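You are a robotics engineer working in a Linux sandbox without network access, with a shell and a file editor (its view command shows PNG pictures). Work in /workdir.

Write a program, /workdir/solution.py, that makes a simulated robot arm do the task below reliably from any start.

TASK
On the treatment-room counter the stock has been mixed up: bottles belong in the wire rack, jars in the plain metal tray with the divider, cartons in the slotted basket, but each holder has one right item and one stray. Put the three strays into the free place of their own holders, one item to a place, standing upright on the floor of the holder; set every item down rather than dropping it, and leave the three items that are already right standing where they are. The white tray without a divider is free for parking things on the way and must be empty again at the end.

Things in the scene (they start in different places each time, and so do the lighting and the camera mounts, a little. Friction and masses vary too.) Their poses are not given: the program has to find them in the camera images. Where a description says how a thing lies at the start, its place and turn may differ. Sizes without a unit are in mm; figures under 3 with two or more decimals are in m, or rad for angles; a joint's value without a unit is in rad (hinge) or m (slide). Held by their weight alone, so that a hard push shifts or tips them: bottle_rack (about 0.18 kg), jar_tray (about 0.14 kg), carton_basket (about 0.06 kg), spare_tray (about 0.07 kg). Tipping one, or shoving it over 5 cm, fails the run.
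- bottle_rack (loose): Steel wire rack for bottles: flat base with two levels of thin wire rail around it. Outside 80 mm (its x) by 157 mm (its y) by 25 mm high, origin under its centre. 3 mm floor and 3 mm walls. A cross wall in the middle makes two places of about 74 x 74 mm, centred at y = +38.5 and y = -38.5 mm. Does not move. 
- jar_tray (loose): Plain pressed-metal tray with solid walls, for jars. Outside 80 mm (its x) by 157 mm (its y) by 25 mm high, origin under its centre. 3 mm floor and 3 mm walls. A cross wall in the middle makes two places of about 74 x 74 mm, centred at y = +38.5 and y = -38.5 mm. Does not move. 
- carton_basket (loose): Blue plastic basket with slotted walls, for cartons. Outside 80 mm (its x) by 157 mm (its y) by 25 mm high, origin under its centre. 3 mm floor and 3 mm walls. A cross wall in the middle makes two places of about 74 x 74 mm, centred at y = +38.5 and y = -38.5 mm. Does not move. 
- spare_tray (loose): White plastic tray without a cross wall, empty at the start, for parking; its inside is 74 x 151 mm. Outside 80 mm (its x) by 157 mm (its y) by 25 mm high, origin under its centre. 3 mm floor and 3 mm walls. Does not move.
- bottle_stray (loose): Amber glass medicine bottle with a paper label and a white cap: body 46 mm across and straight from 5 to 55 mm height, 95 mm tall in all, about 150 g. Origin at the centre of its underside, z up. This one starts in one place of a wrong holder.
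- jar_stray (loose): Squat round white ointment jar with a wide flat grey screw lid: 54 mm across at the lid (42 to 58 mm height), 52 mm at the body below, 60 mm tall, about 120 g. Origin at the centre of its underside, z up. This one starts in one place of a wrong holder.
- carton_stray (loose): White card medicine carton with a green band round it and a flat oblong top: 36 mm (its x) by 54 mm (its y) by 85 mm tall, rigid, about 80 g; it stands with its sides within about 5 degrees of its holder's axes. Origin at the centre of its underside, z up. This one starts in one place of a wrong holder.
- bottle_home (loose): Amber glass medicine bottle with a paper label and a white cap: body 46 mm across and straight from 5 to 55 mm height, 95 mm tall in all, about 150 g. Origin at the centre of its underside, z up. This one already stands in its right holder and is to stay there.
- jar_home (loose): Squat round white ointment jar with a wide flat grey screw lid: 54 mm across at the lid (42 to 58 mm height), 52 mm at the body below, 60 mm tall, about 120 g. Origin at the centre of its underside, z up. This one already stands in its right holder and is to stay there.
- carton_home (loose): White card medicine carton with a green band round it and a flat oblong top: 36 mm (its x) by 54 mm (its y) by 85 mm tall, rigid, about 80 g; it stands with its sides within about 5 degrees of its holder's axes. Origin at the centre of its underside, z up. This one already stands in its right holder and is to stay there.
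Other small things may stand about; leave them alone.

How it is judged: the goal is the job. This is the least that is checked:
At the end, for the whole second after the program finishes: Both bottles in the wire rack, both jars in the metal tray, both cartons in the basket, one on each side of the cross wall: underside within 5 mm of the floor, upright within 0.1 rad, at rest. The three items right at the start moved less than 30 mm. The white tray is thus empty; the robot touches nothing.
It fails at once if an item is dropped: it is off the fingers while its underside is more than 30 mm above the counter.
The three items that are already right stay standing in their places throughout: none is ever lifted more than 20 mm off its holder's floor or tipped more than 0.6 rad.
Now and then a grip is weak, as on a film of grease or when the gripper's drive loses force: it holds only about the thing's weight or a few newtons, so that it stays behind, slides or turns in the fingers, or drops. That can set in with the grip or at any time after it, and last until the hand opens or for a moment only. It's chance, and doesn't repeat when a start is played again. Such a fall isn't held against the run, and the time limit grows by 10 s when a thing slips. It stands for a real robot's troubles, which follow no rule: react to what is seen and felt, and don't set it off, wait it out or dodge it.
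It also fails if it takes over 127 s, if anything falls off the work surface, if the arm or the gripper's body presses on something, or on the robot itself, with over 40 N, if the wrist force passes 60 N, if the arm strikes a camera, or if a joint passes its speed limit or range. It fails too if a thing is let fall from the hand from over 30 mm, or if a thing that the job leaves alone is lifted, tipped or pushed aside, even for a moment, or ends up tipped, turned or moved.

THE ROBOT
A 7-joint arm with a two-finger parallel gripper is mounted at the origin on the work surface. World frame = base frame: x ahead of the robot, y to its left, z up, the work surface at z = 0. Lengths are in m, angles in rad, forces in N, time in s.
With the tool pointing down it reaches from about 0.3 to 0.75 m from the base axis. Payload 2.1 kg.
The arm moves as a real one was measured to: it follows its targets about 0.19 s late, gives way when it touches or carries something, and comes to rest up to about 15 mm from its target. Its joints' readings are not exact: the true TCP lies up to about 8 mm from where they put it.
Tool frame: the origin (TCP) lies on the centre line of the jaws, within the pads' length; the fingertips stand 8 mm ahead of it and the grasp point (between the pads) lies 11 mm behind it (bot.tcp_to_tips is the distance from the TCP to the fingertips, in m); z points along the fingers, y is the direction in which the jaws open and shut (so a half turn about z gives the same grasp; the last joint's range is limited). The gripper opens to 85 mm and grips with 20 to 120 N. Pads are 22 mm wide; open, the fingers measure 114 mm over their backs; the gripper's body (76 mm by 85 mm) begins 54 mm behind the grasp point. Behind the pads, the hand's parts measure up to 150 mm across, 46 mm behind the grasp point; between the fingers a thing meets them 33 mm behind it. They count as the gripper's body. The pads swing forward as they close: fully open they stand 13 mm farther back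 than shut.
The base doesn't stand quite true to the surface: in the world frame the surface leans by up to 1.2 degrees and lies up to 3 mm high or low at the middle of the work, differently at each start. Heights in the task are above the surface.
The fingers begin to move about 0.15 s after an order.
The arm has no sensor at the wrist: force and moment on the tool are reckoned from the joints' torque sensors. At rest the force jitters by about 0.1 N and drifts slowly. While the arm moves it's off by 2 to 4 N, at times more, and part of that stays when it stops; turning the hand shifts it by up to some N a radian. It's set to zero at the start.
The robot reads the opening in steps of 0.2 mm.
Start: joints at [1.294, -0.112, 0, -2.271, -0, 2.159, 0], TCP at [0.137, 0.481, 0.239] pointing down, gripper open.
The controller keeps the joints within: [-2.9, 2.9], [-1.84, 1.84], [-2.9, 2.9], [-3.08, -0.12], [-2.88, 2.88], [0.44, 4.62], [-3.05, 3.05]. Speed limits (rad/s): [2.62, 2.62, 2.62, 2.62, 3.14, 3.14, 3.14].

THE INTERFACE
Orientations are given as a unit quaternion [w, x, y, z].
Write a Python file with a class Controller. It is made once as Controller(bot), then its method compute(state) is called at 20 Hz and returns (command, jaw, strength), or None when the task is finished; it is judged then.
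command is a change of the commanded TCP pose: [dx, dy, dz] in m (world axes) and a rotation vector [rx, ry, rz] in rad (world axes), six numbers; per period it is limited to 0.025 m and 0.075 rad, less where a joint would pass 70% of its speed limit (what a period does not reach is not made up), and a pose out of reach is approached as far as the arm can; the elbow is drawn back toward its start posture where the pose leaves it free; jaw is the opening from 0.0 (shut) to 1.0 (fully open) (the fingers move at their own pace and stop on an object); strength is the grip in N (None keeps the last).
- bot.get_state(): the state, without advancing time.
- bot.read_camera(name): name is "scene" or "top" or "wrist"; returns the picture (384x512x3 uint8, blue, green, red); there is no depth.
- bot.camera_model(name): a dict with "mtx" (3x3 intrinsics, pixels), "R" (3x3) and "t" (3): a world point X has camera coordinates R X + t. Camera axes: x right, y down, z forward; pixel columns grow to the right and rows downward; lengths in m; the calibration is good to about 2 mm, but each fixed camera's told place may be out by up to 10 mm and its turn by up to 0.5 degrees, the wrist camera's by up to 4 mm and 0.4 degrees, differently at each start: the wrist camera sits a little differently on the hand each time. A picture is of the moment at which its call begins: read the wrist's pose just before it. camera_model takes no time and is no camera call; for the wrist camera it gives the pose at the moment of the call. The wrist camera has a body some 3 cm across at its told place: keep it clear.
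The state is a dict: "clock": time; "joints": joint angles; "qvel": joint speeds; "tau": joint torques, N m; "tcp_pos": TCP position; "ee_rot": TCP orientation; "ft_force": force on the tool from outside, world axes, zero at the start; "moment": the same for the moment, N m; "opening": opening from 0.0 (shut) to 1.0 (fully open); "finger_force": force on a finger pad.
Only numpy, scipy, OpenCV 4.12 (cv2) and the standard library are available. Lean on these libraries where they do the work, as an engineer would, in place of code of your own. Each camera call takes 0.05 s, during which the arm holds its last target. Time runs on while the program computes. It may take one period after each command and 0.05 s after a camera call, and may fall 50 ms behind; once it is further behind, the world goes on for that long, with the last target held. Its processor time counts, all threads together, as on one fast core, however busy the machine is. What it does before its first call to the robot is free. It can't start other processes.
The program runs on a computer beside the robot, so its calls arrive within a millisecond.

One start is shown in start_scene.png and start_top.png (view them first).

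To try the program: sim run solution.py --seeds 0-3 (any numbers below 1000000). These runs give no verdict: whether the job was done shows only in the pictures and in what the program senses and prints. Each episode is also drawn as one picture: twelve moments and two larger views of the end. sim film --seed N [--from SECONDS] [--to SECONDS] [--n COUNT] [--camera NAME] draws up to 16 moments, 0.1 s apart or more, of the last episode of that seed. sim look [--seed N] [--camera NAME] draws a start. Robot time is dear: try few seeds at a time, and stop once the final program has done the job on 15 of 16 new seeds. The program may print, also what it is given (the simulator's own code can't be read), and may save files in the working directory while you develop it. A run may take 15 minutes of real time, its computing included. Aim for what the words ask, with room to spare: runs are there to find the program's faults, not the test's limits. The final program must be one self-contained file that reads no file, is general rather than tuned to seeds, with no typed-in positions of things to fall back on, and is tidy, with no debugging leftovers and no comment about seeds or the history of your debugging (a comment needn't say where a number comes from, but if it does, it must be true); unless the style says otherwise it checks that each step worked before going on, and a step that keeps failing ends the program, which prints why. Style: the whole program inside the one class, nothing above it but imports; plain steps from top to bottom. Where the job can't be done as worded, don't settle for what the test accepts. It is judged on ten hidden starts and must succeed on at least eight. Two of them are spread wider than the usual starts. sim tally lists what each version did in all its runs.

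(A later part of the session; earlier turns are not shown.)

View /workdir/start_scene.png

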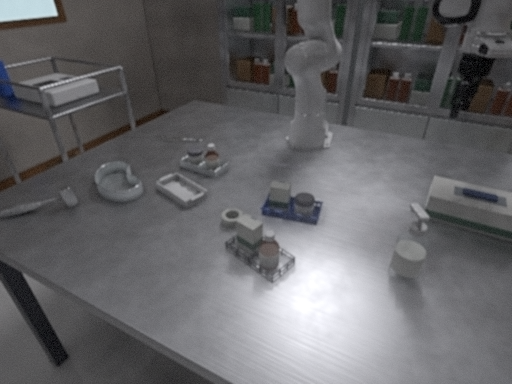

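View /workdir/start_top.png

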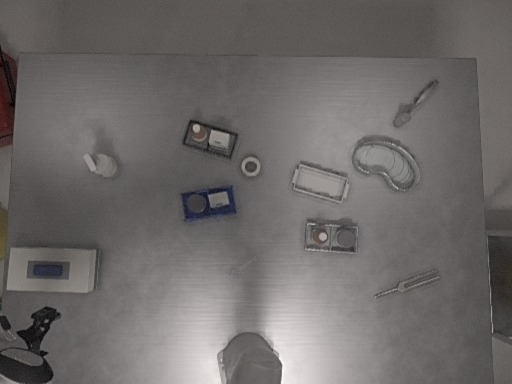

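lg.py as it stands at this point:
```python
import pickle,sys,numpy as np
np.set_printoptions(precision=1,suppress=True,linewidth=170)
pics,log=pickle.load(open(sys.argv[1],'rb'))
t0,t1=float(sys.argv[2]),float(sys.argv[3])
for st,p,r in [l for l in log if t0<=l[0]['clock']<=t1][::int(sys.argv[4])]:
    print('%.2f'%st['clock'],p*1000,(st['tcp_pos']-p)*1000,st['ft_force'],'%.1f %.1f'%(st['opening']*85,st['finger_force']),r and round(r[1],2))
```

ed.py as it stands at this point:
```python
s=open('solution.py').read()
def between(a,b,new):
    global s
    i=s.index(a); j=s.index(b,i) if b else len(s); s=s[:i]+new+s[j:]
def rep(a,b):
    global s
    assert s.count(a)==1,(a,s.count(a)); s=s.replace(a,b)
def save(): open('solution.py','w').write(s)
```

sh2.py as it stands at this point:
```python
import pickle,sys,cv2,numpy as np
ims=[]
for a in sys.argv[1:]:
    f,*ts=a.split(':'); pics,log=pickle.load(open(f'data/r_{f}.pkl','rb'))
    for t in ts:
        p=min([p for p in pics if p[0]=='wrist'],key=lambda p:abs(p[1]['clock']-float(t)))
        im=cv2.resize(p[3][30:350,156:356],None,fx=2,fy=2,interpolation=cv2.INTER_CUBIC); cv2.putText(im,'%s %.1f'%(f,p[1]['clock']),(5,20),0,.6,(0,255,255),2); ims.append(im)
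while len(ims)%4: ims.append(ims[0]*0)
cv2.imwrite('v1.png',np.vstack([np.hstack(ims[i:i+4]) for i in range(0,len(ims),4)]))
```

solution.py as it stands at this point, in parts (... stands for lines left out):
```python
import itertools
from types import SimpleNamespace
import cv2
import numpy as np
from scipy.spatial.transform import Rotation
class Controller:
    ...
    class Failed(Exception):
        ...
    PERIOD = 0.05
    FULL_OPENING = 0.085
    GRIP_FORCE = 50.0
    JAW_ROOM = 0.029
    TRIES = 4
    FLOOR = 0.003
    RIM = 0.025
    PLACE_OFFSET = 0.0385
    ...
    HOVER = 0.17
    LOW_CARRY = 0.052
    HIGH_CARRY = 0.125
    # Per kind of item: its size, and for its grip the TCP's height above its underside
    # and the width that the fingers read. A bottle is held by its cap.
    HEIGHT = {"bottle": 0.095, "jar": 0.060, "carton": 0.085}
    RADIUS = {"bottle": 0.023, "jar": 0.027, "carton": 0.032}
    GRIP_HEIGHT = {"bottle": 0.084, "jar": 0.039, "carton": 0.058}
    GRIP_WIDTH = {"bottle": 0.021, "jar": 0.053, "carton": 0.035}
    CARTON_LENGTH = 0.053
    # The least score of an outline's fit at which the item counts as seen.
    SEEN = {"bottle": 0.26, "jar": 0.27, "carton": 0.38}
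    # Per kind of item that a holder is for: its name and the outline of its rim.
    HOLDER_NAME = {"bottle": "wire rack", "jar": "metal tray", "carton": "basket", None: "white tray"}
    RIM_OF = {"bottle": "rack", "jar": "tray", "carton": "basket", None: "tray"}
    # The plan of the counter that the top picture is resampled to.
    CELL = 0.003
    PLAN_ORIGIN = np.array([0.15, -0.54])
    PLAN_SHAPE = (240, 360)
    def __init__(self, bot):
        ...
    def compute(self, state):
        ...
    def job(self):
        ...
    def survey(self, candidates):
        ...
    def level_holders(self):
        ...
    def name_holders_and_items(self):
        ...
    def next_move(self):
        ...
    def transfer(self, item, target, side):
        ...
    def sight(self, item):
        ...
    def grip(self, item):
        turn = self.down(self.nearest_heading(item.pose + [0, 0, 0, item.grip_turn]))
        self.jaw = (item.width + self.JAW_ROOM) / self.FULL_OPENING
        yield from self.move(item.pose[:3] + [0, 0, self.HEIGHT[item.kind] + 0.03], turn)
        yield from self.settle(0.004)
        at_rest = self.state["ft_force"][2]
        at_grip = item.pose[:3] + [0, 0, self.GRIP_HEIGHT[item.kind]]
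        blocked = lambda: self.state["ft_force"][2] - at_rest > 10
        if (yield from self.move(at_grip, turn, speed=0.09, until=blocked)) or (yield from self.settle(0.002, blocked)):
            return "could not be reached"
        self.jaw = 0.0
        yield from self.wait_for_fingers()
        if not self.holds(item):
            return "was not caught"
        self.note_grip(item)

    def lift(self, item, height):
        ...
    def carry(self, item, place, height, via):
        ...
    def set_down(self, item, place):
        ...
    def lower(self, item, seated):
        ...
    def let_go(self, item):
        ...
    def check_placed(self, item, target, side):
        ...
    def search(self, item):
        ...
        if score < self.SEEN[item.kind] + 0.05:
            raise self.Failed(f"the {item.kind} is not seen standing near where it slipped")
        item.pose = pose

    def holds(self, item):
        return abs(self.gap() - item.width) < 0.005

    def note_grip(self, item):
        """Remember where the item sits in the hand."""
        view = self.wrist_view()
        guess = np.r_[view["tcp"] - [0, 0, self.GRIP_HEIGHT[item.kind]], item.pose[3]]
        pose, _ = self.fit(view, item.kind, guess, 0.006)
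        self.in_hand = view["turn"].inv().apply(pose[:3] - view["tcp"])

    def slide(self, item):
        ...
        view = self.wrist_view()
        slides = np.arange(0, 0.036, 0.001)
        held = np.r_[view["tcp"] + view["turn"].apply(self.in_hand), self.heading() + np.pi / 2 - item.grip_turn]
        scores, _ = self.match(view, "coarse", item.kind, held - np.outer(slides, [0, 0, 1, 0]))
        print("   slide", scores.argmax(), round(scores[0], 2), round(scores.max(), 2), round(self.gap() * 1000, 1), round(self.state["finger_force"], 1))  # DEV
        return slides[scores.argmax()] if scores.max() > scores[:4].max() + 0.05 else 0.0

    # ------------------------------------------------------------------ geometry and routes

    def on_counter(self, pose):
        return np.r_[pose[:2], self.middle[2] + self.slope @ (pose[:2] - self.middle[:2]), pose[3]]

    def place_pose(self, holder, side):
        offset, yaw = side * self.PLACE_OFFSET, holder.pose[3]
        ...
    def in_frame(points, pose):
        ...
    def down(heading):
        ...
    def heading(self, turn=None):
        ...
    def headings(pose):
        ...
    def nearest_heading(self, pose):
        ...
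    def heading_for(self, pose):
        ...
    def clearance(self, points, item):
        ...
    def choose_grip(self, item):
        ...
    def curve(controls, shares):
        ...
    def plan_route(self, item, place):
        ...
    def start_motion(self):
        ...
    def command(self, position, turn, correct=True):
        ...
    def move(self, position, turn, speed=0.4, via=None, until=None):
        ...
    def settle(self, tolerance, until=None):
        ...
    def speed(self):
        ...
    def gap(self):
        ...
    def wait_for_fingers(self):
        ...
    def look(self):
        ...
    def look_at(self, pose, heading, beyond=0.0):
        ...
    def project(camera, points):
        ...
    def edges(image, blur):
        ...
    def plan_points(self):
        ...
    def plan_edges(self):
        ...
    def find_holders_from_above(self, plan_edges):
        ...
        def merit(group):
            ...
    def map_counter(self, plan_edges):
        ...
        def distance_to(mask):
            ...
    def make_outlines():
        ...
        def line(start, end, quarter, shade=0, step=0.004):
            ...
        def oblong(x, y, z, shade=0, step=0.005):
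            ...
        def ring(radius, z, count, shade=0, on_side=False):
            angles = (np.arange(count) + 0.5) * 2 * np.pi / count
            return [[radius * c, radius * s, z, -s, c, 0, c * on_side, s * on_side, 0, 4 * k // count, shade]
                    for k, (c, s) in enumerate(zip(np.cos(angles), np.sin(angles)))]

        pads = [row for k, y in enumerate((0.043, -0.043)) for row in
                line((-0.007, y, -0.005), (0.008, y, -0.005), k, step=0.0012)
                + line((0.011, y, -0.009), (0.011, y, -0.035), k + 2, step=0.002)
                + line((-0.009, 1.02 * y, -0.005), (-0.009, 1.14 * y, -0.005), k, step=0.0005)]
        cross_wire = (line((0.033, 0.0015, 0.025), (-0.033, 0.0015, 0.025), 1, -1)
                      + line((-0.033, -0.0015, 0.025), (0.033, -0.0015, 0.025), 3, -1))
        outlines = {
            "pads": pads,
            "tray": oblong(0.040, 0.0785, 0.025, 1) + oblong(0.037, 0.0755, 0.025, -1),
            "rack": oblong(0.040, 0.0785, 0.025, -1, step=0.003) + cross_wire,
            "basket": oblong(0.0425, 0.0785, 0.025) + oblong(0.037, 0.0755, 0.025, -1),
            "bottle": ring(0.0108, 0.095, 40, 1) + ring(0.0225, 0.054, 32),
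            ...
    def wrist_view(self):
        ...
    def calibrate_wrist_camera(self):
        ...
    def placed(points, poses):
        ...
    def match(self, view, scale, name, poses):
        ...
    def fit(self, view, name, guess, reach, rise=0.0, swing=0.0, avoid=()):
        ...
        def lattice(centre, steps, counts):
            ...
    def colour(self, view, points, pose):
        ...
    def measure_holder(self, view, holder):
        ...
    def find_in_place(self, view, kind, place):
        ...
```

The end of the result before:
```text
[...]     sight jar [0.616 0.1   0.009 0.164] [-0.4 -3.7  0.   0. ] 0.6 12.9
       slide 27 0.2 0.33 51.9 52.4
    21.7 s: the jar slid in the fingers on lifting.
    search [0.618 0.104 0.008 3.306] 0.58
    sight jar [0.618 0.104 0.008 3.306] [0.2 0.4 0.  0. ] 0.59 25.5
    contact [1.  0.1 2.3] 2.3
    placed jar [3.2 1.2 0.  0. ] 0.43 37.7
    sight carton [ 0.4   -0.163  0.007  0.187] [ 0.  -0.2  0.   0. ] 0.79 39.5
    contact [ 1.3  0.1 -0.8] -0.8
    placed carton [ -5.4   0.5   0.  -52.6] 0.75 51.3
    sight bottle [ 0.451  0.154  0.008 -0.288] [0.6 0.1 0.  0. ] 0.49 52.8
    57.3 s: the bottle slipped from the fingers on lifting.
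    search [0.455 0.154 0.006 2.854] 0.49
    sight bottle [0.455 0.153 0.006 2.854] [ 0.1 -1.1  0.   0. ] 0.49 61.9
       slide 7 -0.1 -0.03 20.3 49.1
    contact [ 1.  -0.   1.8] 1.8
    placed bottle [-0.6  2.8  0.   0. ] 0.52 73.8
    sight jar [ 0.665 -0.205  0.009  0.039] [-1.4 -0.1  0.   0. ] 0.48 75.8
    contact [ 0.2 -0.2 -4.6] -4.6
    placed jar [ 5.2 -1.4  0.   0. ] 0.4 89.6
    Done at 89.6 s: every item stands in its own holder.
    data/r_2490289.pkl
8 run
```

```bash
cd /workdir; cat > sh3.py <<'E'
import pickle,sys,cv2,numpy as np
rows=[]
for f in sys.argv[1:]:
    pics,log=pickle.load(open(f'data/r_{f}.pkl','rb')); ims=[]
    for p in [p for p in pics if p[0]=='wrist' and p[1]['finger_force']>1][:12]:
        im=p[3][150:350,186:326].copy(); cv2.putText(im,'%.1f'%(p[1]['clock']),(5,14),0,.45,(0,255,255),1); ims.append(im)
    while len(ims)<12: ims.append(ims[0]*0)
    rows.append(np.hstack(ims))
    L=[(s['clock'],s['finger_force'],s['opening']*85) for s,p,r in log if r and r[1]==0]
    print(f,[(round(t,2),round(F),round(g,1)) for (t,F,g),(t0,F0,g0) in zip(L[1:],L) if t-t0<.2 and (0<F<46 or F0>0 and F==0)][:40])
cv2.imwrite('v1.png',np.vstack(rows))
E
python3 sh3.py 2474548 2478724 2477665 2473743 2483086 2482501 2485493 2490289; grep -A45 'seed 7: ran' o.txt | grep holder; python3 lg.py data/r_2477665.pkl 14 16.5 1; python3 lg.py data/r_2490289.pkl 55 56.6 1
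```

View /workdir/v1.png

```text
2474548 [(14.41, 0, 55.2), (14.81, 40, 52.1), (14.86, 37, 52.1), (14.91, 37, 52.1), (14.96, 37, 52.1), (15.01, 37, 52.1), (15.06, 37, 52.1), (15.11, 37, 52.1), (15.16, 37, 52.1), (15.21, 37, 52.1), (15.26, 37, 52.1), (15.31, 37, 52.1), (15.36, 37, 52.1), (15.41, 37, 52.1), (15.46, 37, 52.1), (15.51, 37, 52.1), (15.61, 37, 52.1), (15.66, 37, 52.1), (15.71, 37, 52.1), (15.76, 37, 52.1), (15.81, 37, 52.1), (15.86, 37, 52.1), (15.91, 37, 52.1), (15.96, 37, 52.1), (16.01, 37, 52.1), (16.06, 37, 52.1), (16.11, 37, 52.1), (16.16, 37, 52.1), (16.21, 37, 52.1), (16.26, 37, 52.1), (16.31, 37, 52.1), (16.36, 37, 52.1), (16.41, 37, 52.1), (16.46, 37, 52.1), (16.51, 37, 52.1), (16.56, 37, 52.1), (16.61, 37, 52.1), (16.66, 37, 52.1), (16.71, 37, 52.1), (16.76, 37, 52.1)]
2478724 [(64.19, 1, 35.9), (78.94, 4, 21.8), (89.99, 1, 62.6), (90.04, 0, 55.2)]
2477665 [(14.9, 0, 55.2), (15.2, 16, 52.7), (15.25, 7, 52.9), (15.3, 7, 52.9), (15.35, 7, 52.9), (15.4, 6, 52.9), (15.45, 6, 52.9), (15.5, 6, 52.9), (15.55, 5, 52.9), (15.6, 4, 52.9), (15.65, 4, 52.7), (15.7, 0, 48.1), (23.9, 2, 55.2), (35.65, 0, 35.9), (48.04, 0, 35.9), (49.34, 21, 35.5), (49.39, 7, 35.7), (61.59, 4, 21.8), (75.29, 2, 55.2)]
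2473743 [(39.09, 0, 29.3), (39.14, 3, 21.8), (40.99, 45, 20.3), (41.04, 37, 20.7), (41.09, 37, 20.7), (41.14, 37, 20.7), (41.19, 37, 20.7), (41.24, 37, 20.7), (41.29, 37, 20.7), (41.34, 37, 20.7), (41.39, 37, 20.7), (41.44, 37, 20.7), (41.49, 37, 20.7), (41.54, 37, 20.7), (41.59, 37, 20.7), (41.64, 37, 20.7), (41.69, 37, 20.7), (41.74, 37, 20.7), (41.79, 37, 20.7), (41.84, 37, 20.7), (41.89, 37, 20.7), (41.94, 37, 20.7), (41.99, 37, 20.7), (42.04, 37, 20.7), (42.09, 37, 20.7), (42.14, 37, 20.7), (42.19, 37, 20.7), (42.24, 37, 20.7), (42.29, 37, 20.7), (42.34, 37, 20.7), (42.39, 37, 20.7), (42.44, 37, 20.7), (42.49, 37, 20.7), (42.54, 37, 20.7), (42.59, 37, 20.7), (42.64, 37, 20.7), (42.69, 37, 20.7), (42.74, 37, 20.7), (42.79, 37, 20.7), (42.84, 37, 20.7)]
2483086 [(20.06, 0, 55.2), (35.86, 13, 36.1), (48.66, 4, 21.8), (62.41, 0, 55.2), (64.21, 13, 53.1), (64.26, 34, 52.1)]
2482501 [(15.15, 0, 55.2), (28.05, 7, 35.9), (40.95, 5, 21.8), (41.85, 41, 20.5), (41.9, 9, 21.8)]
2485493 [(14.45, 0, 55.2), (26.4, 0, 35.9), (40.5, 4, 21.8)]
2490289 [(16.26, 0, 55.2), (28.76, 0, 55.2), (42.41, 5, 35.9), (55.41, 4, 21.8), (55.66, 26, 21.0), (55.71, 5, 22.0), (55.76, 3, 22.0), (55.81, 3, 22.0), (55.86, 3, 22.0), (55.91, 3, 22.0), (55.96, 3, 22.0), (56.01, 3, 22.0), (56.06, 2, 22.0), (56.11, 2, 22.0), (56.16, 2, 21.6), (64.46, 4, 21.8), (79.06, 1, 55.2)]
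    holder tray [ 0.5013  0.266   0.0118 -0.1361] {'tray': 0.63, 'rack': 0.56, 'basket': 0.59} 1.02
    holder rack [ 0.6404  0.2521  0.0103 -0.1723] {'tray': 0.34, 'rack': 0.59, 'basket': 0.42} 1.02
    holder basket [ 0.4438 -0.1107  0.0043  0.2452] {'tray': 0.29, 'rack': 0.56, 'basket': 0.53} 1.82
    holder tray [ 0.5904 -0.1208  0.0024  0.4186] {'tray': 0.68, 'rack': 0.5, 'basket': 0.65} 0.99
       holder None [ 0.6 -1.   0.   0. ] 0.65
       holder carton [ 1.3  0.1  0.  -9.7] 0.45
       holder bottle [-1.8 -5.8  0.   2.5] 0.47
       holder jar [1. 0. 0. 0.] 0.68
    Done at 60.5 s: every item stands in its own holder.
    holder tray [ 0.4949  0.2001  0.0024 -0.2842] {'tray': 0.71, 'rack': 0.47, 'basket': 0.64} 0.94
    holder rack [0.6849 0.1138 0.0021 0.2151] {'tray': 0.4, 'rack': 0.67, 'basket': 0.5} 1.04
    holder basket [ 0.4613 -0.084   0.0058 -0.0733] {'tray': 0.31, 'rack': 0.5, 'basket': 0.49} 1.86
14.00 [ 455.3 -157.7   49.7] [0.4 0.  3.2] [-0.7  0.5 -0.6] 82.1 0.0 0.96
14.05 [ 455.3 -157.7   49.7] [ 0.6 -0.1  3.3] [-0.3  0.4 -1.4] 82.1 0.0 0.96
14.10 [ 455.3 -157.7   49.7] [ 0.8 -0.2  3.3] [-0.6  0.3 -0.8] 82.1 0.0 0.96
14.15 [ 455.3 -157.7   49.7] [ 0.9 -0.3  3.4] [-0.4  0.7 -0.4] 82.1 0.0 0.96
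14.20 [ 455.3 -157.7   49.7] [ 1.  -0.4  3.4] [-0.   1.4 -2.2] 82.1 0.0 0.96
14.25 [ 455.3 -157.7   49.7] [ 1.1 -0.5  3.4] [-0.5  1.4 -1.4] 82.1 0.0 0.96
14.30 [ 455.3 -157.7   49.7] [ 1.2 -0.5  3.4] [ 0.4  1.2 -2. ] 82.1 0.0 0.96
14.35 [ 455.3 -157.7   49.7] [ 1.1 -0.4  3.2] [ 0.2  1.1 -2.7] 82.1 0.0 0.96
14.40 [ 455.3 -157.7   49.7] [ 1.  -0.4  2.9] [ 0.9 -0.5 -1.3] 82.1 0.0 0.96
14.45 [ 455.3 -157.7   49.7] [ 0.9 -0.3  2.6] [ 0.3 -1.  -1.2] 82.1 0.0 0.96
14.50 [ 455.3 -157.7   49.7] [ 0.7 -0.2  2.1] [ 0.3 -0.6 -0.8] 82.1 0.0 0.96
14.55 [ 455.3 -157.7   49.7] [ 0.6 -0.1  1.7] [ 0.3  0.6 -0.1] 82.1 0.0 0.0
14.60 [ 455.3 -157.7   49.7] [0.4 0.  1.2] [ 0.4  0.5 -0.3] 82.1 0.0 0.0
14.65 [ 455.3 -157.7   49.7] [0.3 0.1 0.8] [ 0.5 -0.8 -0.3] 82.1 0.0 0.0
14.70 [ 455.3 -157.7   49.7] [0.2 0.2 0.4] [ 0.6 -0.3  0.3] 82.1 0.0 0.0
14.75 [ 455.3 -157.7   49.7] [0.1 0.2 0.1] [-0.2 -0.5  0.8] 76.5 0.0 0.0
14.80 [ 455.3 -157.7   49.7] [ 0.1  0.2 -0. ] [-0.9  0.6 -0.1] 69.7 0.0 0.0
14.85 [ 455.3 -157.7   49.7] [ 0.1  0.3 -0.1] [-1.   0.4  0.4] 62.6 0.0 0.0
14.90 [ 455.3 -157.7   49.7] [ 0.2  0.3 -0.1] [0.2 0.6 1.1] 55.2 0.0 0.0
14.95 [ 455.3 -157.7   49.7] [ 1.  -0.   0.9] [-0.1 -0.8 -1.1] 51.7 52.2 0.0
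15.00 [ 455.3 -157.7   49.7] [ 1.  -0.1  1. ] [-0.7  0.6 -1.2] 51.7 52.3 0.0
15.05 [ 455.3 -157.7   50.7] [ 0.7  0.  -0.5] [-1.8  1.1  5.7] 51.7 53.0 0.0
15.15 [ 455.3 -157.7   53.3] [ 0.7  0.  -3.2] [-0.7  1.2  2.1] 51.7 52.7 0.0
15.20 [ 455.3 -157.7   57.3] [ 0.6  0.  -7.2] [-1.2  0.9  0.6] 52.7 16.4 0.0
15.25 [ 455.3 -157.7   62.3] [  0.5   0.1 -12.3] [-1.   0.8  0.2] 52.9 7.4 0.0
15.30 [ 455.3 -157.7   67.9] [  0.5   0.1 -17.9] [-0.9  0.8 -0.4] 52.9 6.5 0.0
15.35 [ 455.3 -157.7   73.9] [  0.6   0.1 -23.9] [-0.9  0.9 -0.5] 52.9 6.5 0.0
15.40 [ 455.3 -157.7   79.9] [  0.7   0.  -29.6] [-1.3  0.8 -1.4] 52.9 6.5 0.0
15.45 [ 455.3 -157.7   85.5] [  1.3  -0.2 -34.1] [-1.6  1.5 -2.7] 52.9 6.3 0.0
15.50 [ 455.3 -157.7   90.5] [  2.3  -0.5 -37. ] [-1.4 -0.6 -3.3] 52.9 5.9 0.0
15.55 [ 455.3 -157.7   94.5] [  2.9  -0.6 -37.8] [ 1.  -0.8 -5.1] 52.9 5.2 0.0
15.60 [ 455.3 -157.7   97.1] [  3.4  -0.6 -36.1] [-1.   1.6 -5. ] 52.9 4.0 0.0
15.65 [ 455.3 -157.7   98.1] [  3.7  -0.6 -31.8] [ 1.3  1.3 -3.7] 52.7 3.6 0.0
15.70 [ 455.3 -157.7   98.1] [  3.9  -0.6 -26. ] [-0.8 -0.5 -2.2] 48.1 0.1 0.0
15.75 [ 455.3 -157.7   98.1] [  4.1  -0.6 -20.1] [-1.2  0.8 -1.4] 40.5 0.0 0.96
15.80 [ 455.3 -157.7   98.1] [  4.2  -0.5 -14.7] [ 1.1  0.6 -3.4] 32.6 0.0 0.96
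15.85 [ 455.3 -157.7   98.1] [  4.2  -0.4 -10.4] [-0.1  2.6 -2.7] 24.7 0.0 0.96
15.90 [ 455.3 -157.7   98.1] [ 4.3 -0.3 -7.2] [ 1.  -1.2 -4.2] 16.8 0.0 0.96
15.95 [ 455.3 -157.7   98.1] [ 4.2 -0.2 -5.3] [-0.9  0.9 -2.9] 22.6 0.0 0.96
16.00 [ 455.3 -157.7   98.1] [ 4.2 -0.2 -4.5] [-0.6  0.6 -1.3] 29.9 0.0 0.96
16.05 [ 455.3 -157.7   98.1] [ 4.1 -0.2 -4.5] [-1.4 -0.5 -2.4] 37.5 0.0 0.96
16.10 [ 455.3 -157.7   98.1] [ 3.9 -0.1 -4.6] [-1.1  0.1 -2.7] 44.8 0.0 0.96
16.15 [ 455.3 -157.7   98.1] [ 3.8 -0.1 -4.6] [-1.6  0.2 -3. ] 52.1 0.0 0.96
16.20 [ 455.3 -157.7   98.1] [ 3.7 -0.  -4.6] [-1.6  0.5 -2.6] 59.5 0.0 0.96
16.25 [ 455.3 -157.7   98.1] [ 3.7 -0.  -4.6] [-1.7  0.7 -2.6] 66.6 0.0 0.96
16.30 [ 455.3 -157.7   98.1] [ 3.7 -0.  -4.6] [-1.9  0.8 -2.8] 73.6 0.0 0.96
16.35 [ 455.3 -157.7   98.1] [ 3.7 -0.  -4.7] [-1.9  0.5 -2.5] 80.1 0.0 0.96
16.40 [ 455.3 -157.7   98.1] [ 3.7 -0.  -4.7] [-1.8  0.2 -2.3] 81.9 0.0 0.96
16.45 [ 455.3 -157.7   98.1] [ 3.7 -0.  -4.7] [-1.8  0.7 -2.5] 82.1 0.0 0.96
16.50 [ 455.3 -157.7   99. ] [ 3.7 -0.  -5.6] [-1.9  0.4 -2.5] 82.1 0.0 0.96
55.01 [451.  154.   91.5] [1.6 1.4 0.7] [0.2 1.6 0.2] 50.0 0.0 0.59
55.06 [451.  154.   91.5] [1.5 1.2 0.4] [ 0.1  1.9 -0.1] 50.0 0.0 0.0
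55.11 [451.  154.   91.5] [1.3 0.9 0.2] [ 0.1  2.1 -0.2] 50.0 0.0 0.0
55.16 [451.  154.   91.5] [ 1.2  0.7 -0.1] [-1.2  2.2 -0.6] 50.0 0.0 0.0
55.21 [451.  154.   91.5] [ 1.   0.5 -0.3] [-2.2  1.9  0.4] 50.0 0.0 0.0
55.26 [451.  154.   91.5] [ 0.8  0.4 -0.5] [-2.8  1.7  0.4] 44.2 0.0 0.0
55.31 [451.  154.   91.5] [ 0.8  0.4 -0.6] [-3.4  2.6 -0.2] 36.9 0.0 0.0
55.36 [451.  154.   91.5] [ 0.7  0.4 -0.7] [-3.4  2.  -0.4] 29.3 0.0 0.0
55.41 [451.  154.   91.5] [ 0.7  0.4 -0.7] [-3.2  1.7  0.5] 21.8 3.7 0.0
55.46 [451.  154.   91.5] [ 0.9  0.6 -0.4] [-1.5  1.5 -0.6] 20.3 48.9 0.0
55.51 [451.  154.   91.5] [ 0.8  0.6 -0.4] [-1.8  1.7  0.8] 20.3 49.0 0.0
55.56 [451.  154.   92.1] [ 0.8  0.6 -1. ] [-1.7  2.1  1.2] 20.3 49.0 0.0
55.66 [451.  154.   93.7] [ 0.8  0.6 -2.7] [-1.   1.7 -0. ] 21.0 26.1 0.0
55.71 [451.  154.   96.4] [ 0.7  0.5 -5.4] [-0.9  1.1 -0.4] 22.0 4.7 0.0
55.76 [451.  154.   99.9] [ 0.6  0.5 -9. ] [-0.8  1.2 -0.5] 22.0 3.3 0.0
55.81 [451.  154.  104.2] [  0.6   0.4 -13.3] [-0.9  1.2 -0.5] 22.0 3.3 0.0
55.86 [451.  154.  109.2] [  0.7   0.5 -18.2] [-0.8  1.6 -2. ] 22.0 3.3 0.0
55.91 [451.  154.  114.9] [  0.9   0.5 -23.4] [-1.   1.7 -0.4] 22.0 3.3 0.0
55.96 [451. 154. 121.] [  1.4   0.7 -28.4] [-0.4  0.4 -0.6] 22.0 3.2 0.0
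56.01 [451.  154.  127.6] [  2.4   1.  -33. ] [-1.   1.  -3.2] 22.0 2.8 0.0
56.06 [451.  154.  134.5] [  3.4   1.3 -36.9] [-2.3  0.8 -2.8] 22.0 2.4 0.0
56.11 [451.  154.  141.7] [  3.8   1.4 -40.2] [ 1.1  0.4 -3. ] 22.0 1.7 0.0
56.16 [451.  154.  148.9] [  3.7   1.3 -42.6] [-0.4  0.5 -3.8] 21.6 2.4 0.0
56.21 [451.  154.  148.9] [  3.5   1.2 -36.8] [-1.2 -0.2 -4.4] 15.6 0.0 0.59
56.26 [451.  154.  148.9] [  3.3   1.  -30. ] [-0.1 -0.6 -3.4] 7.5 0.0 0.59
56.31 [451.  154.  148.9] [  3.1   0.8 -22.6] [ 0.4  0.7 -2.8] 0.8 0.0 0.59
56.36 [451.  154.  148.9] [  3.2   0.7 -15.4] [ 1.8  2.2 -1. ] 0.0 0.0 0.59
56.41 [451.  154.  148.9] [ 3.3  0.6 -9.4] [ 1.1 -0.3 -2.7] 6.0 0.0 0.59
56.46 [451.  154.  148.9] [ 3.1  0.4 -5. ] [ 0.7  0.8 -1.7] 13.3 0.0 0.59
56.51 [451.  154.  148.9] [ 3.   0.4 -2.1] [-1.6  0.8 -1.7] 20.7 0.0 0.59
56.56 [451.  154.  148.9] [ 2.9  0.3 -0.7] [ 0.1  0.3 -1.4] 28.2 0.0 0.59
```

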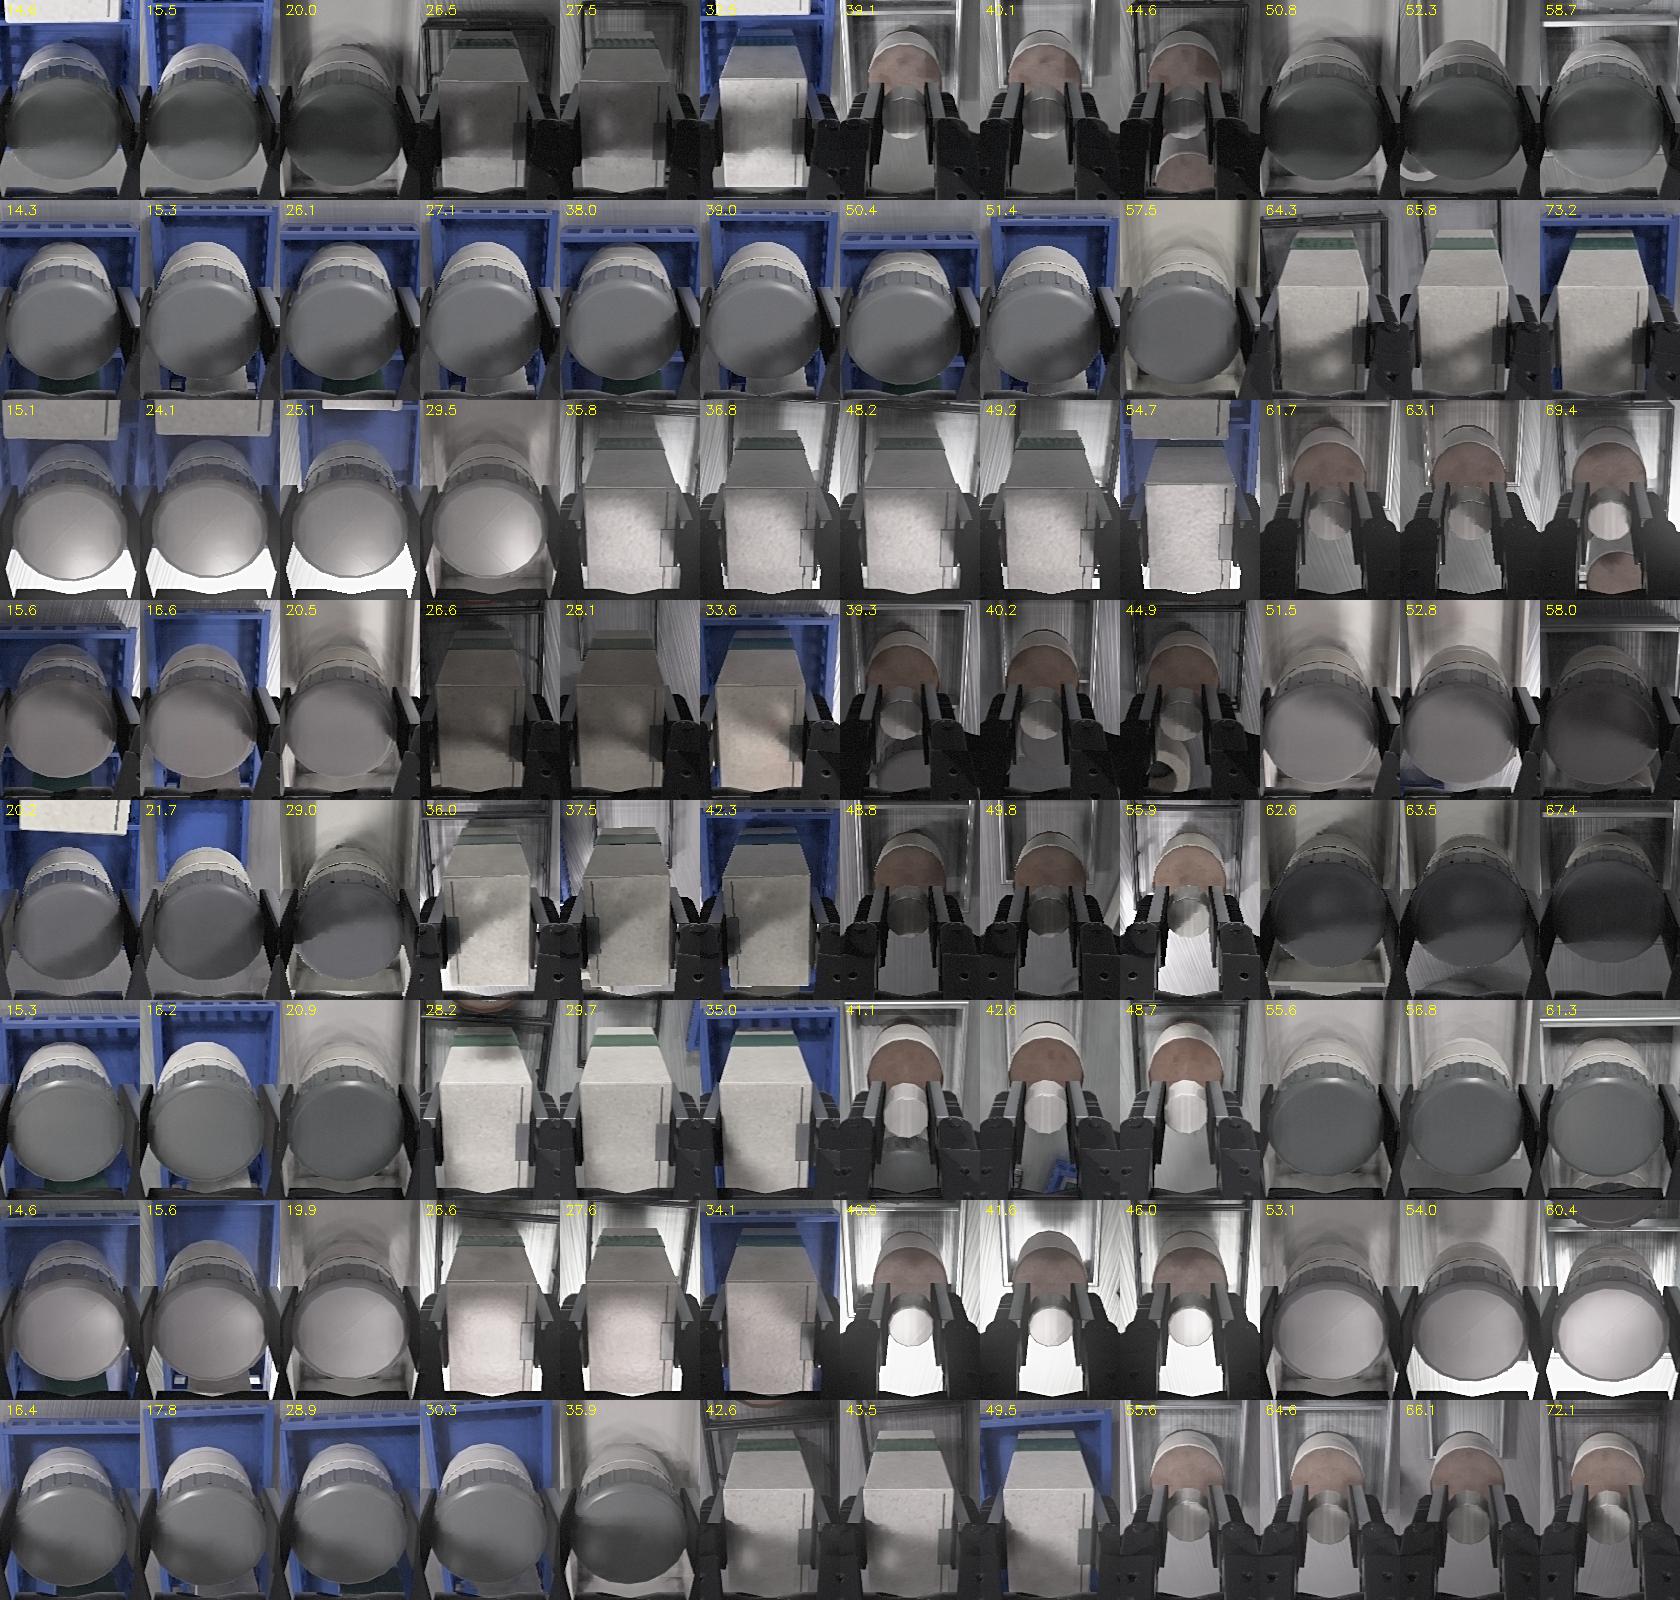

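```bash
cd /workdir; python3 - <<'E'
from ed import *
rep("ring(0.0108, 0.095, 40, 1)","ring(0.0108, 0.095, 40)")
between("    def note_grip","    # ------------------------------------------------------------------ geometry",'''    def side_profiles(self, item):
        """The pattern up the held item's near side and over its top, for each slide in whole mm."""
        view = self.wrist_view()
        x, z = np.transpose(self.PROFILE[item.kind])
        along = np.linspace(0, len(x) - 1, 120)
        x, z = (np.interp(along, range(len(x)), corners) for corners in (x, z))
        in_tool = np.array([[np.c_[x, np.full_like(x, y), self.GRIP_HEIGHT[item.kind] - z + slide]
                             for y in np.linspace(-0.006, 0.006, 5)] for slide in np.arange(30) / 1000])
        pixels = self.project(view, in_tool @ view["turn"].as_matrix().T + view["tcp"]).reshape(30, -1, 2)
        profiles = np.tanh(cv2.remap(view["coarse"][0], pixels, None, cv2.INTER_LINEAR)[..., 1] / 0.03)
        return profiles / np.linalg.norm(profiles, axis=1, keepdims=True)

    def slide(self, item):
        """How far the item has slid down in the fingers since it was gripped."""
        likeness = self.side_profiles(item) @ item.profile
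        print("   slide", likeness.argmax(), round(likeness[0], 2), round(likeness.max(), 2), round(self.gap() * 1000, 1), round(self.state["finger_force"], 1))  # DEV
        return likeness.argmax() / 1000 if likeness.max() > likeness[0] + 0.15 else 0.0

''')
rep("        self.note_grip(item)","        item.profile = self.side_profiles(item)[0]")
rep('''    # The least score''','''    # Corners (x, z) of an item's section, up its near side and over its top.
    PROFILE = {"bottle": [(-0.023, 0.008), (-0.023, 0.055), (-0.011, 0.078), (-0.011, 0.095), (0.011, 0.095)],
               "jar": [(-0.026, 0.006), (-0.027, 0.058), (0.0, 0.060)],
               "carton": [(-0.027, 0.008), (-0.027, 0.085), (0.0, 0.085)]}
    # The least score''')
save()
E
cat > off6.py <<'E'
import pickle,glob,cv2,numpy as np,time,sys,io,contextlib
from types import SimpleNamespace as N
from solution import Controller
np.set_printoptions(precision=1,suppress=True,linewidth=170)
class B:
    def camera_model(s,n): return s.cam
    def get_state(s): return s.st
    def read_camera(s,n): s.i+=1; return s.ims[(s.i-1)%len(s.ims)]
for f in sys.argv[1:] or sorted(glob.glob('data/r_*')):
    pics,log=pickle.load(open(f,'rb')); b=B(); c=Controller(b); b.i=0
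    W=[p for p in pics if p[0]=='wrist']; T=[p for p in pics if p[0]=='top'][:3]
    def use(p): b.st,b.cam,b.ims=p[1],p[2],[p[3]]; c.state=b.st; c.start_motion()
    use(W[0]); print(f); c.calibrate_wrist_camera()
    b.cam=T[0][2]; b.ims=[t[3] for t in T]; H=c.find_holders_from_above(c.plan_edges())
    def look_at(pose,*a,**k):
        use(min(W[1:5],key=lambda p:np.linalg.norm(p[1]['tcp_pos'][:2]-pose[:2]))); return c.wrist_view(); yield
    c.look_at=look_at; list(c.survey(H)); c.level_holders(); c.name_holders_and_items()
    out=[];sl=[];ref=None
    for p in W[5:]:
        use(p); v=c.wrist_view()
        if p[1]['finger_force']>1:
            k=min(c.GRIP_WIDTH,key=lambda k:abs(c.GRIP_WIDTH[k]-c.gap())); it=N(kind=k)
            if ref is None: ref=c.side_profiles(it)[0]
            else: L=c.side_profiles(it)@ref; sl.append(f'{k[0]}{L.argmax()}:{L[0]:.2f}/{L.max():.2f}/{L[7:].max():.2f}')
            continue
        ref=None
        for h in c.holders:
            if np.linalg.norm(h.pose[:2]-v['tcp'][:2])<.06 and v['tcp'][2]>.15:
                d0=h.view['turn'].apply([1,0,0]); d1=v['turn'].apply([1,0,0])
                if d0@d1<0:
                    q,sc=c.fit(v,h.rim,h.pose,0.012,swing=.03); e=v['turn'].inv().apply(q[:3]-h.pose[:3])/2*1000; out.append(e[:2])
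    print('  flip bias',*out); print('  ',*sl)
E
OMP_NUM_THREADS=1 python3 off6.py | grep -v '^holder'
```

```text
data/r_224163.pkl
shift [3.1 3.6 0.4 0. ] 0.78
margin [4.2 5.1] [('bottle', 0.54), ('carton', 0.73), ('carton', 0.86), ('jar', 0.56), ('jar', 0.58), ('bottle', 0.59)]
  flip bias
   j0:0.73/0.73/0.16 j29:-0.01/0.05/0.05 j0:0.19/0.19/0.16 c0:0.82/0.82/0.19 c0:0.59/0.59/0.14 c0:0.59/0.59/0.16 b0:0.77/0.77/0.00 b0:0.70/0.70/0.02 b0:0.72/0.72/0.04 j0:0.57/0.57/0.09 j0:0.46/0.46/0.04 j0:0.48/0.48/0.20
data/r_224164.pkl
shift [ 3.7 -0.3 -0.4  0. ] 0.83
margin [4.4 4.9] [('carton', 0.7), ('jar', 0.66), ('bottle', 0.51), ('carton', 0.82), ('jar', 0.45), ('bottle', 0.61)]
  flip bias
   j0:0.66/0.66/0.07 j29:0.03/0.05/0.05 j0:0.13/0.13/0.01 c0:0.79/0.79/0.18 c0:0.64/0.64/0.13 c0:0.69/0.69/0.18 b0:0.83/0.83/-0.10 b0:0.81/0.81/-0.07 b0:0.87/0.87/-0.01 j0:0.43/0.43/0.09 j0:0.41/0.41/0.08 j0:0.52/0.52/0.25
data/r_224584.pkl
shift [ 1.   0.8 -0.7  0. ] 0.75
margin [4.4 5.1] [('carton', 0.86), ('jar', 0.55), ('jar', 0.48), ('bottle', 0.6), ('bottle', 0.49), ('carton', 0.87)]
  flip bias
   j0:0.78/0.78/0.21 j0:0.24/0.24/-0.04 c0:0.66/0.66/0.01 c0:0.59/0.59/0.36 b0:0.58/0.58/-0.03 b0:0.84/0.84/0.12 j0:0.48/0.48/0.30 j0:0.42/0.42/0.21
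data/r_224586.pkl
shift [-1.3  0.   3.1  0. ] 0.78
margin [4.3 4.9] [('jar', 0.43), ('bottle', 0.64), ('bottle', 0.62), ('carton', 0.77), ('carton', 0.78), ('jar', 0.48)]
  flip bias
   j2:0.42/0.58/0.17 j2:0.43/0.51/0.23 c0:0.71/0.71/0.37 c0:0.77/0.77/0.32 b0:0.48/0.48/-0.07 b4:0.61/0.84/0.63 j0:0.73/0.73/0.23 j0:0.68/0.68/0.26
data/r_224588.pkl
shift [-1.5  4.   2.8  0. ] 0.78
margin [4.3 4.9] [('carton', 0.7), ('jar', 0.64), ('jar', 0.47), ('bottle', 0.63), ('bottle', 0.69), ('carton', 0.55)]
  flip bias
   j0:0.81/0.81/0.47 j0:0.82/0.82/0.38 c0:0.62/0.62/0.30 c1:0.36/0.39/0.23 b0:0.74/0.74/-0.10 b0:0.83/0.83/0.20 j0:0.88/0.88/0.53 j0:0.70/0.70/0.40
data/r_2473743.pkl
shift [3.9 3.6 3.2 0. ] 0.8
margin [4.5 5.2] [('carton', 0.75), ('jar', 0.68), ('jar', 0.46), ('bottle', 0.68), ('bottle', 0.67), ('carton', 0.79)]
  flip bias
   j0:0.78/0.78/0.28 j0:0.54/0.54/0.24 c0:0.54/0.54/-0.05 c1:0.54/0.56/0.21 b0:0.84/0.84/-0.05 b0:0.80/0.80/0.15 j0:0.48/0.48/0.33 j0:0.60/0.60/0.17
data/r_2474548.pkl
shift [ 1.4  2.1 -0.8  0. ] 0.76
margin [4.3 5.1] [('jar', 0.55), ('bottle', 0.56), ('bottle', 0.54), ('carton', 0.86), ('carton', 0.84), ('jar', 0.52)]
  flip bias
   j0:0.64/0.64/0.21 j29:-0.01/0.14/0.14 c0:0.42/0.42/0.26 c3:0.47/0.69/0.45 b0:0.81/0.81/-0.08 b0:0.87/0.87/0.36 j0:0.65/0.65/0.15 j1:0.65/0.70/0.21
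data/r_2477665.pkl
shift [ 1.2 -0.8 -1.2  0. ] 0.68
margin [3.9 4.5] [('bottle', 0.48), ('carton', 0.68), ('jar', 0.47), ('bottle', 0.46), ('carton', 0.84), ('jar', 0.39)]
  flip bias
   j0:0.83/0.83/0.44 j0:0.73/0.73/0.21 c0:0.84/0.84/0.34 c0:0.80/0.80/0.12 c3:0.23/0.26/0.23 b0:0.71/0.71/0.01 b0:0.63/0.63/0.21 j0:0.75/0.75/0.29 j0:0.55/0.55/0.27
data/r_2478724.pkl
shift [2.8 2.5 0.6 0. ] 0.78
margin [4.2 4.8] [('bottle', 0.43), ('carton', 0.79), ('carton', 0.72), ('jar', 0.71), ('jar', 0.49), ('bottle', 0.45)]
  flip bias
   j0:0.79/0.79/0.36 j1:0.59/0.62/0.41 j27:0.25/0.26/0.26 j11:0.07/0.27/0.27 j11:0.23/0.31/0.31 c0:0.82/0.82/0.31 c0:0.81/0.81/0.30 b0:0.88/0.88/0.12 b0:0.80/0.80/0.21 j0:0.86/0.86/0.37 j0:0.56/0.56/0.30
data/r_2482501.pkl
shift [ 0.4  1.4 -0.7  0. ] 0.79
margin [4.2 5. ] [('carton', 0.65), ('jar', 0.68), ('bottle', 0.67), ('carton', 0.59), ('jar', 0.57), ('bottle', 0.65)]
  flip bias
   j0:0.73/0.73/0.39 j0:0.73/0.73/0.21 c0:0.75/0.75/0.18 c0:0.68/0.68/0.22 b3:0.50/0.90/0.34 b3:0.50/0.88/0.54 j0:0.83/0.83/0.17 j0:0.85/0.85/0.12
data/r_2483086.pkl
shift [4.9 0.1 2.4 0. ] 0.6
margin [4.2 4.8] [('bottle', 0.49), ('carton', 0.78), ('carton', 0.81), ('jar', 0.52), ('jar', 0.37), ('bottle', 0.67)]
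  flip bias [-0.  -1.3] [-0.4 -1.9] [ 0.2 -0.3] [ 0.2 -1.2] [ 0.2 -0.5]
   j0:0.83/0.83/0.16 j0:0.35/0.35/-0.15 c0:0.82/0.82/0.24 c0:0.91/0.91/0.10 b0:0.90/0.90/-0.07 b1:0.70/0.72/0.28 j0:0.97/0.97/0.17 j4:0.02/0.35/0.12
data/r_2485493.pkl
shift [ 1.8 -1.  -1.2  0. ] 0.84
margin [4.  4.6] [('bottle', 0.64), ('carton', 0.62), ('jar', 0.44), ('bottle', 0.42), ('carton', 0.58), ('jar', 0.68)]
  flip bias
   j0:0.88/0.88/0.37 j0:0.70/0.70/0.18 c0:0.63/0.63/0.30 c0:0.57/0.57/0.41 b0:0.76/0.76/-0.04 b0:0.91/0.91/0.11 j0:0.59/0.59/0.16 j0:0.73/0.73/0.20
data/r_2490289.pkl
shift [3.3 0.1 0.5 0. ] 0.74
margin [4.3 5. ] [('carton', 0.7), ('jar', 0.66), ('jar', 0.47), ('bottle', 0.48), ('bottle', 0.68), ('carton', 0.78)]
  flip bias
   j0:0.78/0.78/0.25 j0:0.93/0.93/0.19 j0:0.36/0.36/-0.04 c0:0.94/0.94/0.33 c1:0.83/0.83/0.31 b0:0.95/0.95/0.06 b0:0.74/0.74/0.04 j0:0.77/0.77/0.08 j0:0.71/0.71/0.10
```

```bash
cd /workdir; cat > off7.py <<'E'
import pickle,glob,cv2,numpy as np,time,sys,io,contextlib
from types import SimpleNamespace as N
from solution import Controller
np.set_printoptions(precision=1,suppress=True,linewidth=170)
class B:
    def camera_model(s,n): return s.cam
    def get_state(s): return s.st
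    def read_camera(s,n): s.i+=1; return s.ims[(s.i-1)%len(s.ims)]
ims=[];E={}
for f in sorted(glob.glob('data/r_*')):
  with contextlib.redirect_stdout(io.StringIO()):
    pics,log=pickle.load(open(f,'rb')); b=B(); c=Controller(b); b.i=0
    W=[p for p in pics if p[0]=='wrist']; T=[p for p in pics if p[0]=='top'][:3]
    def use(p): b.st,b.cam,b.ims=p[1],p[2],[p[3]]; c.state=b.st; c.start_motion()
    use(W[0]); print(f); c.calibrate_wrist_camera()
    b.cam=T[0][2]; b.ims=[t[3] for t in T]; H=c.find_holders_from_above(c.plan_edges())
    def look_at(pose,*a,**k):
        use(min(W[1:5],key=lambda p:np.linalg.norm(p[1]['tcp_pos'][:2]-pose[:2]))); return c.wrist_view(); yield
    c.look_at=look_at; list(c.survey(H)); c.level_holders(); c.name_holders_and_items()
  for p,q in zip(W[5:],W[6:]):
        if p[1]['finger_force']<1 and q[1]['finger_force']>1:
            use(q); k=min(c.GRIP_WIDTH,key=lambda k:abs(c.GRIP_WIDTH[k]-c.gap())); v2=c.wrist_view(); yaw=c.heading()+np.pi/2
            use(p); v=c.wrist_view()
            g=c.on_counter(np.r_[q[1]['tcp_pos'],yaw])+[0,0,.003,0]
            a,sc=c.fit(v,k,g,.012,swing=.06*(k=='carton')); a2,sc2=c.fit(v2,k,g,.012,swing=.06*(k=='carton'))
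            e=v2['turn'].inv().apply(a2[:3]-a[:3])[0]*1000; E.setdefault(k,[]).append(e)
            if k=='jar':
                u=c.project(v,a[:3]+[0,0,.04]).astype(int); big=cv2.resize(v['image'],None,fx=3,fy=3,interpolation=cv2.INTER_CUBIC)
                o=c.outlines[k][0]
                for r in c.project(v,c.placed(o[:,:3],a[None]))[0]: cv2.circle(big,tuple(int(round(x)) for x in r*3+1),1,(0,0,255),-1)
                im=cv2.convertScaleAbs(big[u[1]*3-140:u[1]*3+140,u[0]*3-125:u[0]*3+125],alpha=1.3); cv2.putText(im,'%.1f %.2f'%(e,sc),(5,16),0,.55,(0,255,255),2); ims.append(im)
for k in E: print(k,np.array(E[k]),np.mean(E[k]),np.std(E[k]))
ims=ims[:28]
while len(ims)%7: ims.append(ims[0]*0)
cv2.imwrite('v1.png',np.vstack([np.hstack(ims[i:i+7]) for i in range(0,len(ims),7)]))
E
OMP_NUM_THREADS=1 python3 off7.py
```

View /workdir/v1.png

```text
jar [ 3.4  0.3  3.5  2.9  2.7  3.   9.7  3.   1.8  4.3  3.1  4.   0.5  3.9  2.6  0.9  3.9  3.   3.3  1.3  4.   2.1  4.   1.   4.1 -3.9  3.8  4.4  4.7  5.4  4.2] 3.055582542514203 2.12185936194363
carton [  1.9   1.9   3.1  -2.3  -2.8   3.3   1.9 -11.1  -2.    2.6   3.6  -1.9   1.2   3.5] 0.22106347775327598 3.856696718273302
bottle [ 1.7  2.1  1.5  1.8  1.6  1.7  1.3  2.1  2.   2.5 -2.4  2.7  1.5  2.4] 1.6111208348857606 1.177842653633861
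```

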